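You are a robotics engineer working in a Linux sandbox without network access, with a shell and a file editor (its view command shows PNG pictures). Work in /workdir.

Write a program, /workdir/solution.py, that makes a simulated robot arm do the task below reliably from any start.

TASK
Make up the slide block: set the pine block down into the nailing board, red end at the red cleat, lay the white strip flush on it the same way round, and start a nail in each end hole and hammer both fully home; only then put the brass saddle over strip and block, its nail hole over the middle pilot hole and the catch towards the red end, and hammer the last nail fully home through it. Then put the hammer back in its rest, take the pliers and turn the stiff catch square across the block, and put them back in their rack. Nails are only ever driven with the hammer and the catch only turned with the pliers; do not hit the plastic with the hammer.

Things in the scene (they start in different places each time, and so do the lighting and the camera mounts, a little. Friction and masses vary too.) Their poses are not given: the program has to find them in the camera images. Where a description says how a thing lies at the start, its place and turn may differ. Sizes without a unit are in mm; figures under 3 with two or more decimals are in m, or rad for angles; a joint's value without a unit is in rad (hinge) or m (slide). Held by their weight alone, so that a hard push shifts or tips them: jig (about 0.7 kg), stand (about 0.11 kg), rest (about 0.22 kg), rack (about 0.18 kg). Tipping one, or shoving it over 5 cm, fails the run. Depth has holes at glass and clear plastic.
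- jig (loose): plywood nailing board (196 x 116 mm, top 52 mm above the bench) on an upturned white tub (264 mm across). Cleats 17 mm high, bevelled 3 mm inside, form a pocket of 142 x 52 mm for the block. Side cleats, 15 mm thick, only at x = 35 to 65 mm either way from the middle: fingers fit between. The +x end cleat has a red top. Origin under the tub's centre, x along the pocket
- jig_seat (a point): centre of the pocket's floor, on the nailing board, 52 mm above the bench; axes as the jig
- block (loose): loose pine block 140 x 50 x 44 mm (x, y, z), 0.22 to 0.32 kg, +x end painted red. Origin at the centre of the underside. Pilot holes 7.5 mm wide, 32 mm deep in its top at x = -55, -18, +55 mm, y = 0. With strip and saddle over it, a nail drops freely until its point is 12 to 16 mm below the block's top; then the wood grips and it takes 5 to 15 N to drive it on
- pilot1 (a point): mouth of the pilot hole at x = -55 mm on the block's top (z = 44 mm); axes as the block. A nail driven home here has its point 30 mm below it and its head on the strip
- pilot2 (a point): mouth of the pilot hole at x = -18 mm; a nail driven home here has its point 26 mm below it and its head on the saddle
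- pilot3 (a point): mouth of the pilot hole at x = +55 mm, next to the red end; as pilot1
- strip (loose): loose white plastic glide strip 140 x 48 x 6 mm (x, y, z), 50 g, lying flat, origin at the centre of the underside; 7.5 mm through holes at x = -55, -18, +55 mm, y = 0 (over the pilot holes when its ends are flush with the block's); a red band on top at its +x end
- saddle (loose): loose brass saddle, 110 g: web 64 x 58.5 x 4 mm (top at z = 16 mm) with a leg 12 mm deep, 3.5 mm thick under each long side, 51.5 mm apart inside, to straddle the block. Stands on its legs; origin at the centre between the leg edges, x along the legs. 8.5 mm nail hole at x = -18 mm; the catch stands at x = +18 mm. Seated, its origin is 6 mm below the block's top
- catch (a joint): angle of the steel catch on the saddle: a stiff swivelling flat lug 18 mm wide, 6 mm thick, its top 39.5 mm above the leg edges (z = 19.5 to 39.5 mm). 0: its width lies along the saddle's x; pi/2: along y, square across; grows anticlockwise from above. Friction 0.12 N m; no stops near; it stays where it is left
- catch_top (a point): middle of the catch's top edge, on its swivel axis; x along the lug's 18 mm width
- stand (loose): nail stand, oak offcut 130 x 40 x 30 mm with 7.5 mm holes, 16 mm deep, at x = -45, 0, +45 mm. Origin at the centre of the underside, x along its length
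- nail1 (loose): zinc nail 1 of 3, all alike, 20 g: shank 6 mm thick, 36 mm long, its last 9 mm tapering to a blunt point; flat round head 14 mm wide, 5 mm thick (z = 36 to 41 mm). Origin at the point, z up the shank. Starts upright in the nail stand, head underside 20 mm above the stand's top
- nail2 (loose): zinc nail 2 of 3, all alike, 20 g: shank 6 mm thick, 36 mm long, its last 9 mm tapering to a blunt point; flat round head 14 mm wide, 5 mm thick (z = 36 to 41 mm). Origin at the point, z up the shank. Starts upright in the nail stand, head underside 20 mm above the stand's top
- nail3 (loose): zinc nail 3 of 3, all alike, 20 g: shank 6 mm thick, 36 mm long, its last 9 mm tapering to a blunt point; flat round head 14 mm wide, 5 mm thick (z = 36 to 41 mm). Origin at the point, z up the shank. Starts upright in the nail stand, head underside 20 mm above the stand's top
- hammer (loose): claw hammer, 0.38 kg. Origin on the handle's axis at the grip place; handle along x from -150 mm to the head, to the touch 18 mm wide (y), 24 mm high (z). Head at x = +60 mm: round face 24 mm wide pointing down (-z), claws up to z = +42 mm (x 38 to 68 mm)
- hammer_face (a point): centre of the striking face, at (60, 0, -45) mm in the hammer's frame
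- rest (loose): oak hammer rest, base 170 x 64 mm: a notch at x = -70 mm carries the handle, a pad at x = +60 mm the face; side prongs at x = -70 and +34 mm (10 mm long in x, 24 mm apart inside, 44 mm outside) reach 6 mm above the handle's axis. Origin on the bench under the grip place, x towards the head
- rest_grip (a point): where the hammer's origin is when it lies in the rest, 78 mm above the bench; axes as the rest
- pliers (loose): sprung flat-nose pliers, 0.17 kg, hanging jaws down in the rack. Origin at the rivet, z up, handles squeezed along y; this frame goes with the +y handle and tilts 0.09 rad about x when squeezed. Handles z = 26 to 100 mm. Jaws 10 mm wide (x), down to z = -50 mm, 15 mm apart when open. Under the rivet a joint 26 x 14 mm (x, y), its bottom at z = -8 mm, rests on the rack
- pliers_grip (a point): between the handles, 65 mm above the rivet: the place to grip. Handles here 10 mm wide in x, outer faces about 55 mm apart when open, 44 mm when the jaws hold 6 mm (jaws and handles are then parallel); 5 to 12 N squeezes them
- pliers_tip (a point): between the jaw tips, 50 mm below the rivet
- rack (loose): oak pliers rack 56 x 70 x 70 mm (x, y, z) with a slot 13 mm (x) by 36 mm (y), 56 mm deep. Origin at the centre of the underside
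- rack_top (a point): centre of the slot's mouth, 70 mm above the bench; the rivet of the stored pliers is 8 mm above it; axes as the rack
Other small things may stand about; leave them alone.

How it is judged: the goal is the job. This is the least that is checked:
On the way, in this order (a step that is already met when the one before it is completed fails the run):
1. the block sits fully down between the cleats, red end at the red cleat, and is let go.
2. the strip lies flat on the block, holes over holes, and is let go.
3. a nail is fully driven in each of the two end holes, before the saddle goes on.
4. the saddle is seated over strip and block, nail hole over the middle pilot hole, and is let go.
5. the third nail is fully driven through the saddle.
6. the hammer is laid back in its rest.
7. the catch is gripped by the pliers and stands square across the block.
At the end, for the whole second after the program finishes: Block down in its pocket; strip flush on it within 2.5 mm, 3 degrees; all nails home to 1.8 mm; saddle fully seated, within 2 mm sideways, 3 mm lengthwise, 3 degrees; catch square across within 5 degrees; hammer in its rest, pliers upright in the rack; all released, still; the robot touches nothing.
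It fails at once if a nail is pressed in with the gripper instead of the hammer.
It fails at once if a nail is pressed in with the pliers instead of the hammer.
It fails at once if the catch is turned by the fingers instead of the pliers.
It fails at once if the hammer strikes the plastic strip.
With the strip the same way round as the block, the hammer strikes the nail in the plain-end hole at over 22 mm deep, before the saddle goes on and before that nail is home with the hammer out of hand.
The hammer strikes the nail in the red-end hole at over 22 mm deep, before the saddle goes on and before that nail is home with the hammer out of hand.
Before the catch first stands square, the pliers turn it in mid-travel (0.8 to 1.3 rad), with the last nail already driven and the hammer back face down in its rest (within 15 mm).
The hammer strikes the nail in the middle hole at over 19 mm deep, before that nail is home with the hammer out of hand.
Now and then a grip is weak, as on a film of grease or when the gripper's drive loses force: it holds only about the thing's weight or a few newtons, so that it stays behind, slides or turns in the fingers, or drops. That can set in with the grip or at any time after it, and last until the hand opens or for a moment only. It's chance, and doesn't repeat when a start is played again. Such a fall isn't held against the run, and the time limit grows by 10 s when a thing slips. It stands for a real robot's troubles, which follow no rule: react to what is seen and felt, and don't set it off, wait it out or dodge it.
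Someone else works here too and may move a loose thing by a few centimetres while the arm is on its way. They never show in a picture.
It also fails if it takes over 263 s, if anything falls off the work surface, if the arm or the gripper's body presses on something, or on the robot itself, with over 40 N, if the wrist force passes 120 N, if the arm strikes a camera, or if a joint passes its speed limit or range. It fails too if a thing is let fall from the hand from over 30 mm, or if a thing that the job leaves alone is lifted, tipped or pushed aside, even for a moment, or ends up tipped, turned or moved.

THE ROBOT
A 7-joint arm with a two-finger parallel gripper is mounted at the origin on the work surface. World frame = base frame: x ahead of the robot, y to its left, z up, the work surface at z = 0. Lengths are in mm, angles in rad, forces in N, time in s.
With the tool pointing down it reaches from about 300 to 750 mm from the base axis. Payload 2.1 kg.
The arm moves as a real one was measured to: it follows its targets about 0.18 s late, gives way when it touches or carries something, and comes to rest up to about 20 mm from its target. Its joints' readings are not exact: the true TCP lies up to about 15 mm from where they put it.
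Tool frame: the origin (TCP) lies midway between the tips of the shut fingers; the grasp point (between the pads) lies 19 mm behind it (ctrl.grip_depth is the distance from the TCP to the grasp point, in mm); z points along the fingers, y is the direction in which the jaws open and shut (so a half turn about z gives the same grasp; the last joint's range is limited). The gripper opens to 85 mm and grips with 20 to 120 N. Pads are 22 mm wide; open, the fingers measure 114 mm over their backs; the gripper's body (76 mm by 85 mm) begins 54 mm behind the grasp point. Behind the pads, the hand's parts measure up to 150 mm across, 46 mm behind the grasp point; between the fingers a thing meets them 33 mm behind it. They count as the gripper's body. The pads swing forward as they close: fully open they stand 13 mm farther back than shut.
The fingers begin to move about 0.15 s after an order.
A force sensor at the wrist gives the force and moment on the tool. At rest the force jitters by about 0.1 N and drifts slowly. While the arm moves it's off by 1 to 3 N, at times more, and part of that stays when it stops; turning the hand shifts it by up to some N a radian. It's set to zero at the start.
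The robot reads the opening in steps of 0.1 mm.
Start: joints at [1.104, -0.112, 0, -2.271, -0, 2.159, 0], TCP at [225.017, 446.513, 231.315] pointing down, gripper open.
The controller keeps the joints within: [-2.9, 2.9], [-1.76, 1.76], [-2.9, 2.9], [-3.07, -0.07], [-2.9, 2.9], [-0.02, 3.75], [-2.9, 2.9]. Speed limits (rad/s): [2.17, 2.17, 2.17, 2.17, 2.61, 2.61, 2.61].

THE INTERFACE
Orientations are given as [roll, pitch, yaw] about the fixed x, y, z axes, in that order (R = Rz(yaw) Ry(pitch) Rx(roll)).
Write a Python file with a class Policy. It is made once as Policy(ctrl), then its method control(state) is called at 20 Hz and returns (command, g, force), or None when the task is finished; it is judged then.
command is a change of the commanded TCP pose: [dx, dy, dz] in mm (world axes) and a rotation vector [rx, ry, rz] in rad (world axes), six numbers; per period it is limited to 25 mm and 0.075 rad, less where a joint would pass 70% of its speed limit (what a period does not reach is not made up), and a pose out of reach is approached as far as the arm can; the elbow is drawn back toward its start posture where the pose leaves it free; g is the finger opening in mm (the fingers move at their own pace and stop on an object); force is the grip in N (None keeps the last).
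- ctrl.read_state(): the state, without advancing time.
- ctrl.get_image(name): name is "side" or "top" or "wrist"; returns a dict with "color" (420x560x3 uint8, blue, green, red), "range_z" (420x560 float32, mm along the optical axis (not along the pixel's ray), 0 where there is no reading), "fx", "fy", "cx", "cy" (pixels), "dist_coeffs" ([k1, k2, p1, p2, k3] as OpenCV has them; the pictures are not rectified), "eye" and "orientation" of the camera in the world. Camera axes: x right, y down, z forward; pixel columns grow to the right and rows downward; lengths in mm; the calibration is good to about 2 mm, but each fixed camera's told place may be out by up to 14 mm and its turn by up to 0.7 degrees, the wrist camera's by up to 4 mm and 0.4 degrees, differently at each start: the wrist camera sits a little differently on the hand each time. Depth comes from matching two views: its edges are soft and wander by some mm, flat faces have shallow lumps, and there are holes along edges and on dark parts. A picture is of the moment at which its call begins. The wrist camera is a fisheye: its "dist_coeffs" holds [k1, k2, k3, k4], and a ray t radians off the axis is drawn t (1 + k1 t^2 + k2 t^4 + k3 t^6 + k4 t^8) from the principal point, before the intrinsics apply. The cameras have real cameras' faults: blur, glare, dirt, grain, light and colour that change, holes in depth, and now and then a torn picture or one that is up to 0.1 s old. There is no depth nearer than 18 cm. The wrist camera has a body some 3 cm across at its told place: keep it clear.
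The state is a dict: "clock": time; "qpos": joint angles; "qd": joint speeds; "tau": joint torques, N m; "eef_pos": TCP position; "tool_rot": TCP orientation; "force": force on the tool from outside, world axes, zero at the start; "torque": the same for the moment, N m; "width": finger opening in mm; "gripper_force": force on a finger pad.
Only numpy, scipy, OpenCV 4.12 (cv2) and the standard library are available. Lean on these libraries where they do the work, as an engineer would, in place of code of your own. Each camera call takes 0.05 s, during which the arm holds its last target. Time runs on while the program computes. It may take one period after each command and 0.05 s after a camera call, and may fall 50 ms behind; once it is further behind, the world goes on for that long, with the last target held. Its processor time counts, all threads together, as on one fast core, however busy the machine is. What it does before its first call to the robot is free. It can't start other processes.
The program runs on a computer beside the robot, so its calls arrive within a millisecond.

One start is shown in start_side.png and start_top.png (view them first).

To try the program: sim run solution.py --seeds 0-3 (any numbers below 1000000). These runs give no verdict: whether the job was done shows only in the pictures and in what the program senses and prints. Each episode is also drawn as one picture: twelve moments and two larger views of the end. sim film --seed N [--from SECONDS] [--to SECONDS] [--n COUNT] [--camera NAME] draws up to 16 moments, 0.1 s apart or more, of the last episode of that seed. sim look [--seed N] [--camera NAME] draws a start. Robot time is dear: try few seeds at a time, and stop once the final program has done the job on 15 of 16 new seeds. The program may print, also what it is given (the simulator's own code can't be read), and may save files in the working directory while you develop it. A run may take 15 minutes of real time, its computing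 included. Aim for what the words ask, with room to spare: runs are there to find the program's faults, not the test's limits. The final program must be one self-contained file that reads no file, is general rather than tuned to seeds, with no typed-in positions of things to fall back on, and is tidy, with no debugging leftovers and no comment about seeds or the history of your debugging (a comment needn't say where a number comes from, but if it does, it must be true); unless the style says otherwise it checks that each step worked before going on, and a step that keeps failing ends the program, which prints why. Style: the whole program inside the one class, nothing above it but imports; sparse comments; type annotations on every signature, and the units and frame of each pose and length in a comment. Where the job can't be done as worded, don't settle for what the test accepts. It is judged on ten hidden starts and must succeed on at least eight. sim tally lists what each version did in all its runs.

View /workdir/start_side.png

View /workdir/start_top.png

```bash
cd /workdir; ls -la; sim --help; sim run --help; sim look --help; sim film --help; nproc; python3 -V; python3 -c "import scipy, cv2, numpy; print(scipy.__version__, cv2.__version__, numpy.__version__)"; pip list 2>/dev/null
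```

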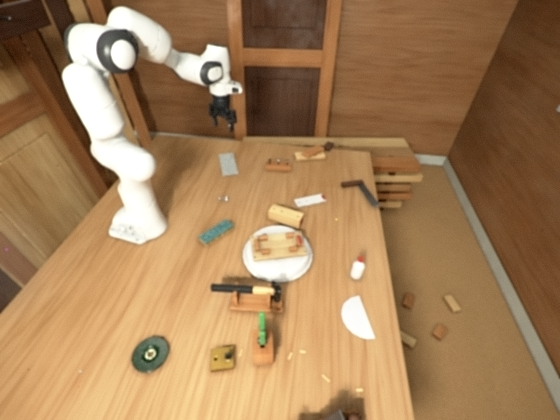

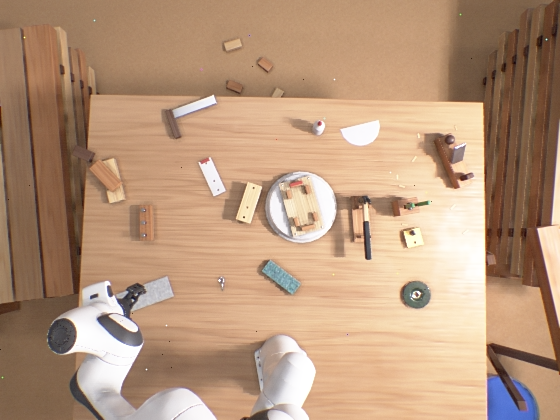

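```text
total 640
drwxr-xr-x  3 agent agent   4096 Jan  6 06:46 .
drwxr-xr-x 23 root  root    4096 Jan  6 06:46 ..
drwxr-xr-x  2 agent agent   4096 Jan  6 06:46 pics
-rw-r--r--  1 agent agent 331481 Jan  1  1970 start_side.png
-rw-r--r--  1 agent agent 309793 Jan  1  1970 start_top.png
usage: sim [-h] {run,look,film,tally} ...

positional arguments:
  {run,look,film,tally}

options:
  -h, --help            show this help message and exit
usage: sim run [-h] [--seeds SEEDS] [--film] program

positional arguments:
  program

options:
  -h, --help     show this help message and exit
  --seeds SEEDS
  --film
usage: sim look [-h] [--seed SEED] [--camera CAMERA]

options:
  -h, --help       show this help message and exit
  --seed SEED
  --camera CAMERA
usage: sim film [-h] [--seed SEED] [--from START] [--to STOP] [--n N]
                [--camera CAMERA]

options:
  -h, --help       show this help message and exit
  --seed SEED
  --from START
  --to STOP
  --n N
  --camera CAMERA
4
Python 3.13.15
1.16.1 4.12.0 2.3.5
```

```bash
cd /workdir; ls pics; sim tally; for s in 1 2 3; do sim look --seed $s; done; sim look --seed 1 --camera wrist; ls pics; which sim; file $(which sim)
```

```text
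no runs yet
picture: /workdir/pics/look_1.png
picture: /workdir/pics/look_2.png
picture: /workdir/pics/look_3.png
picture: /workdir/pics/look_4.png
look_1.png
look_2.png
look_3.png
look_4.png
/bin/sim
bash: file: command not found
```

View /workdir/pics/look_1.png

View /workdir/pics/look_2.png

View /workdir/pics/look_3.png

View /workdir/pics/look_4.png

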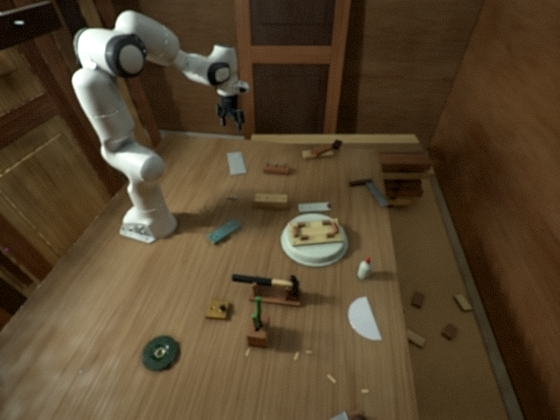

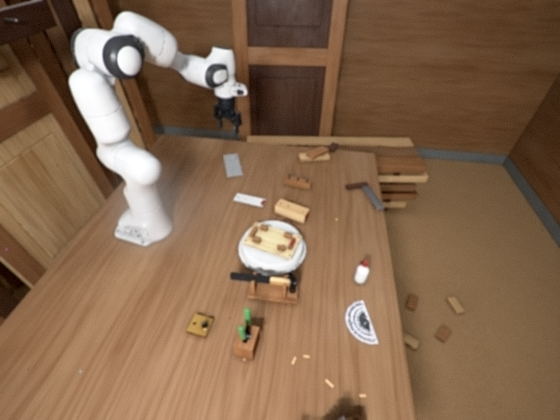

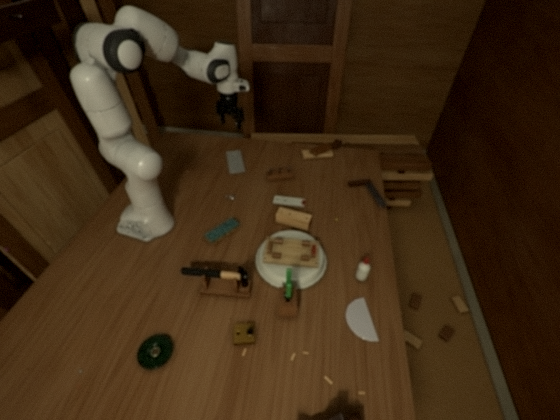

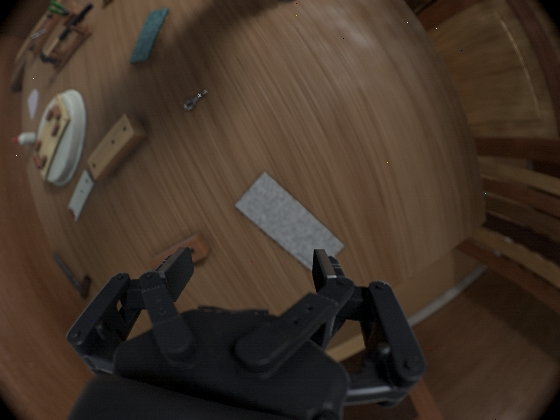

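```bash
cd /workdir; for s in 0 1 2 3 4 5 6 7 8 9 10 11; do sim look --seed $s --camera top; done; python3 -c "
import cv2,numpy as np
ims=[cv2.imread(f'pics/look_{i}.png') for i in range(5,17)]
print(ims[0].shape)
ims=[cv2.resize(i[70:350,70:500],None,fx=1.5,fy=1.5,interpolation=cv2.INTER_CUBIC) for i in ims]
cv2.imwrite('m.png',np.vstack([np.hstack(ims[i:i+3]) for i in range(0,12,3)]))
"
```

View /workdir/m.png

```text
picture: /workdir/pics/look_5.png
picture: /workdir/pics/look_6.png
picture: /workdir/pics/look_7.png
picture: /workdir/pics/look_8.png
picture: /workdir/pics/look_9.png
picture: /workdir/pics/look_10.png
picture: /workdir/pics/look_11.png
picture: /workdir/pics/look_12.png
picture: /workdir/pics/look_13.png
picture: /workdir/pics/look_14.png
picture: /workdir/pics/look_15.png
picture: /workdir/pics/look_16.png
(420, 560, 3)
```

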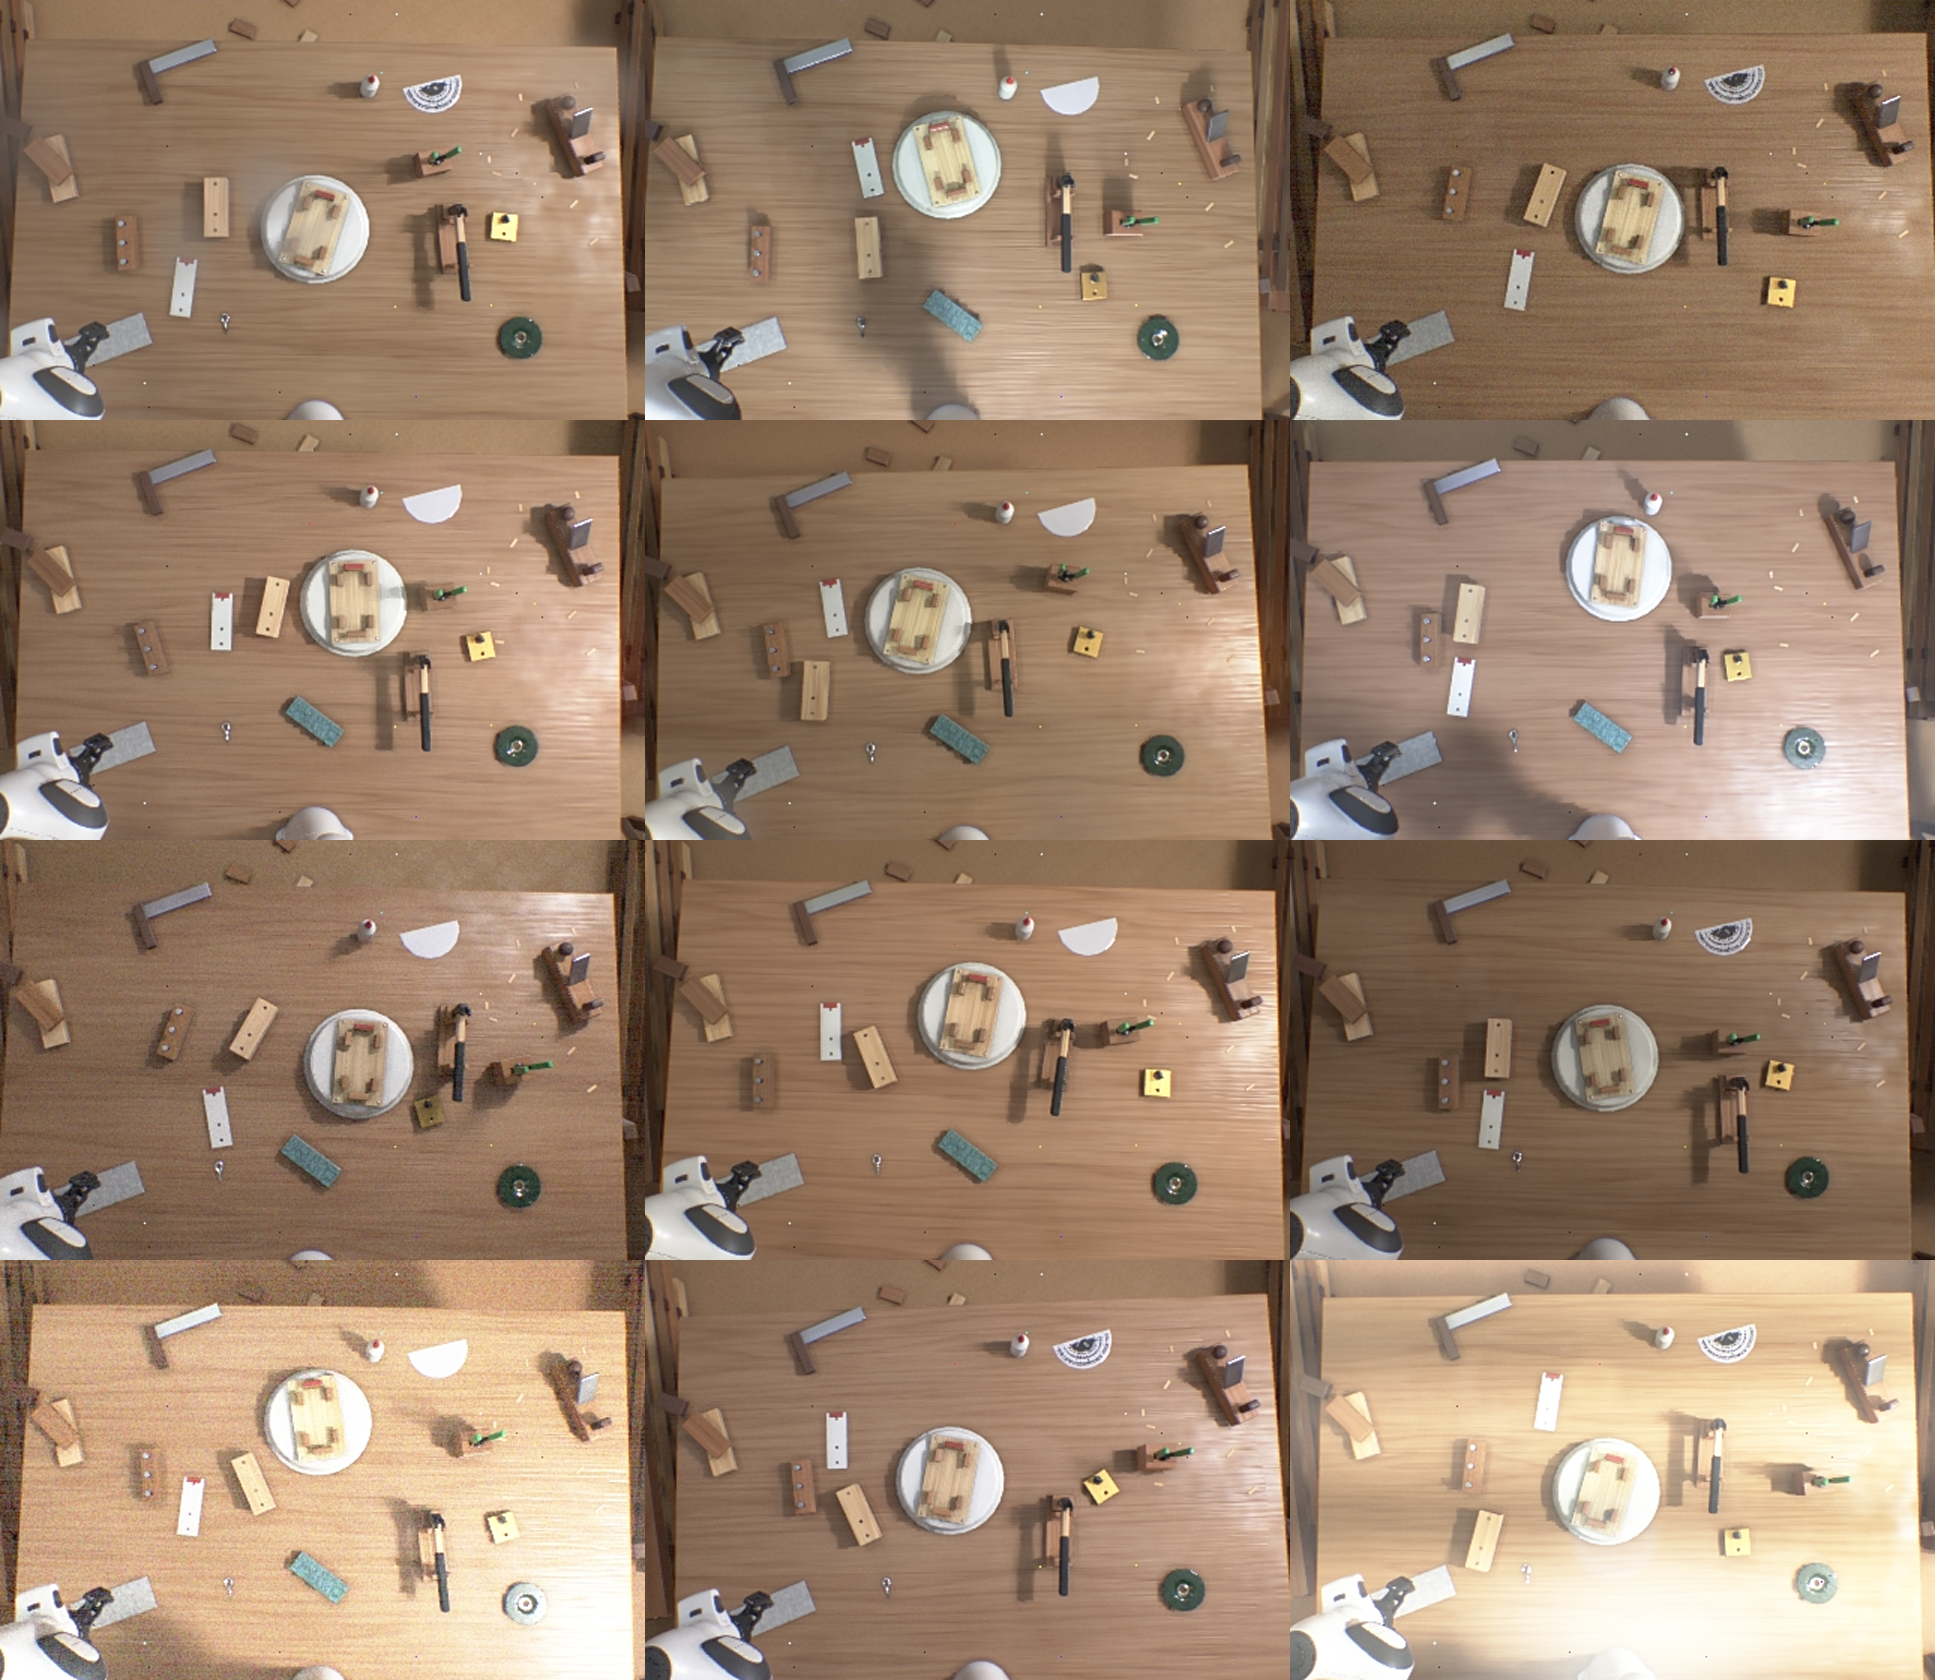

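```bash
mkdir -p /workdir/dev/data; cd /workdir; cat > dev/probe1.py <<'E'
import numpy as np, pickle, time
from scipy.spatial.transform import Rotation as Ro
class Policy:
    def __init__(s, ctrl):
        s.c=ctrl; s.log=[]; s.ims=[]; s.g=85
        st=ctrl.read_state(); print(st, ctrl.grip_depth)
        s.p=np.array(st['eef_pos'],float); s.R=Ro.from_euler('xyz',st['tool_rot']) 
        s.gen=s.run()
    def snap(s,n):
        st=s.c.read_state(); im=s.c.get_image(n); s.ims.append((n,st,im))
    def go(s,p,yaw,T,hold=1.5):
        R=Ro.from_euler('xyz',[np.pi,0,yaw]); p0=s.p.copy(); R0=s.R; rv=(R*R0.inv()).as_rotvec(); n=int(T*20); last=0
        for i in range(1,n+1):
            u=i/n; u=u**3*(10-15*u+6*u*u)
            d=(np.array(p)-p0)*(u-last); r=rv*(u-last); last=u
            s.p=s.p+d; s.R=Ro.from_rotvec(r)*s.R
            yield np.r_[d,r]
        for i in range(int(hold*20)): yield np.zeros(6)
    def run(s):
        for n in ['top','side','wrist','top']: s.snap(n)
        for n,st,im in s.ims: print(n,{k:v for k,v in im.items() if k not in('color','range_z')})
        for p,yaw in [([450,300,200],0),([450,0,230],0),([450,-300,230],0),([450,-300,230],np.pi/2),([450,0,150],np.pi/2),([450,0,150],0),([500,250,120],0),([500,250,120],0.6)]:
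            yield from s.go(p,yaw,2.0)
            s.snap('wrist'); s.snap('top'); s.snap('side')
            print(p,yaw,np.round(s.st['eef_pos'],1),np.round(s.st['tool_rot'],3),np.round(s.st['force'],1),np.round(s.st['qpos'],2))
        for g in [50,20,0]:
            s.g=g
            for i in range(25): yield np.zeros(6)
            s.snap('wrist')
        for k in range(3):
            for i in range(12):
                d=np.zeros(6); d[k]=1 if i<6 else -1; s.p=s.p+d[:3]
                yield d
                for j in range(9): yield np.zeros(6)
    def control(s,st):
        s.st=st
        try: c=next(s.gen)
        except StopIteration:
            pickle.dump((s.log,s.ims),open('/workdir/dev/data/p1.pkl','wb')); return None
        s.log.append((st,s.p.copy(),s.R.as_matrix(),s.g))
        return c,s.g,40
E
time sim run dev/probe1.py --seeds 0
```

```text
seed 0: ran (52.6 s)
  peaks (forces smoothed over 0.04 s; joint_speed as a share of its limit): {'wrist_N': 0.92, 'joint_speed': 0.56}
  printed:
    {'clock': 0.0, 'qpos': array([ 1.10399032e+00, -1.06886265e-01,  1.86006377e-05, -2.27184125e+00,
           -1.01901119e-07,  2.15942010e+00,  1.79958149e-05]), 'qd': array([-2.23167644e-03, -1.13155094e-03, -1.69140171e-03, -3.07378243e-06,
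            1.25020769e-03,  3.79763991e-03,  1.40899755e-04]), 'tau': array([-1.03003393e-02, -2.69365269e+01, -1.03880266e-01,  2.28789982e+01,
            5.74106133e-01,  2.56102843e+00,  8.07217670e-02]), 'eef_pos': array([224.62243216, 445.73989453, 228.50858512]), 'tool_rot': array([3.14159049, 0.00553488, 1.10399086]), 'force': array([0., 0., 0.]), 'torque': array([-0.00323992, -0.0020957 , -0.00487336]), 'gripper_force': 0.0, 'width': 85.39799999999998} 18.700000000000003
    top {'fx': 344.3475, 'fy': 343.9275, 'cx': 276.805, 'cy': 211.69625, 'dist_coeffs': array([-0.05248,  0.06424,  0.00052,  0.00041, -0.0226 ]), 'eye': array([ 439.70669302,   15.27801328, 1262.68653282]), 'orientation': array([-3.07444311e+00,  1.62066372e-03, -1.56537823e+00])}
    side {'fx': 305.5733333333334, 'fy': 305.5733333333334, 'cx': 277.6333333333333, 'cy': 214.47, 'dist_coeffs': array([0., 0., 0., 0., 0.]), 'eye': array([ 617.16960127, -802.59486673,  912.8914699 ]), 'orientation': array([-2.3454023 ,  0.01591487,  0.1149907 ])}
    wrist {'fx': 216.153, 'fy': 216.237, 'cx': 279.101, 'cy': 211.187, 'dist_coeffs': array([-0.02242,  0.00425, -0.00316,  0.00027]), 'eye': array([177.61924007, 392.31242823, 370.08591565]), 'orientation': array([2.86666755e+00, 1.38966061e-03, 2.67374755e+00])}
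    top {'fx': 344.3475, 'fy': 343.9275, 'cx': 276.805, 'cy': 211.69625, 'dist_coeffs': array([-0.05248,  0.06424,  0.00052,  0.00041, -0.0226 ]), 'eye': array([ 439.70669302,   15.27801328, 1262.68653282]), 'orientation': array([-3.07444311e+00,  1.62066372e-03, -1.56537823e+00])}
    [450, 300, 200] 0 [444.2 296.6 197.6] [ 3.138 -0.     0.018] [ 0.6 -0.5 -0.3] [ 0.71  0.03 -0.12 -2.2   0.    2.22  0.57]
    [450, 0, 230] 0 [4.566e+02 2.000e-01 2.261e+02] [ 3.126 -0.01  -0.016] [ 0.8 -0.1  0. ] [ 0.19 -0.25 -0.18 -2.43 -0.07  2.19  0.08]
    [450, -300, 230] 0 [ 446.9 -297.3  226.9] [ 3.123 -0.01  -0.015] [ 1.  -0.8  0. ] [-0.37 -0.01 -0.21 -2.17 -0.02  2.18 -0.56]
    [450, -300, 230] 1.5707963267948966 [ 446.3 -296.   226.4] [3.139 0.01  1.553] [-0.9 -0.   0.1] [-0.51 -0.01 -0.07 -2.16 -0.01  2.16 -2.13]
    [450, 0, 150] 1.5707963267948966 [449.4   1.1 148.2] [-3.124 -0.011  1.586] [-0.3 -0.3 -0. ] [-0.14 -0.12  0.14 -2.51  0.04  2.38 -1.62]
    [450, 0, 150] 0 [450.7   3.2 147.9] [-3.126  0.01   0.011] [ 0.7 -0.4  0. ] [-0.1  -0.12  0.1  -2.52  0.04  2.39 -0.04]
    [500, 250, 120] 0 [496.9 249.1 117.5] [-3.135 -0.016  0.011] [ 0.6 -0.7  0.1] [ 0.34  0.2   0.13 -2.2  -0.04  2.42  0.48]
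    [500, 250, 120] 0.6 [497.3 248.5 117.1] [ 3.129 -0.015  0.584] [0.1 0.3 0.1] [ 0.4   0.2   0.07 -2.2  -0.04  2.42 -0.09]
seed 0 drawn, picture: /workdir/pics/film_1_0.png
1 run

real	0m55.144s
user	0m0.022s
sys	0m0.005s
```

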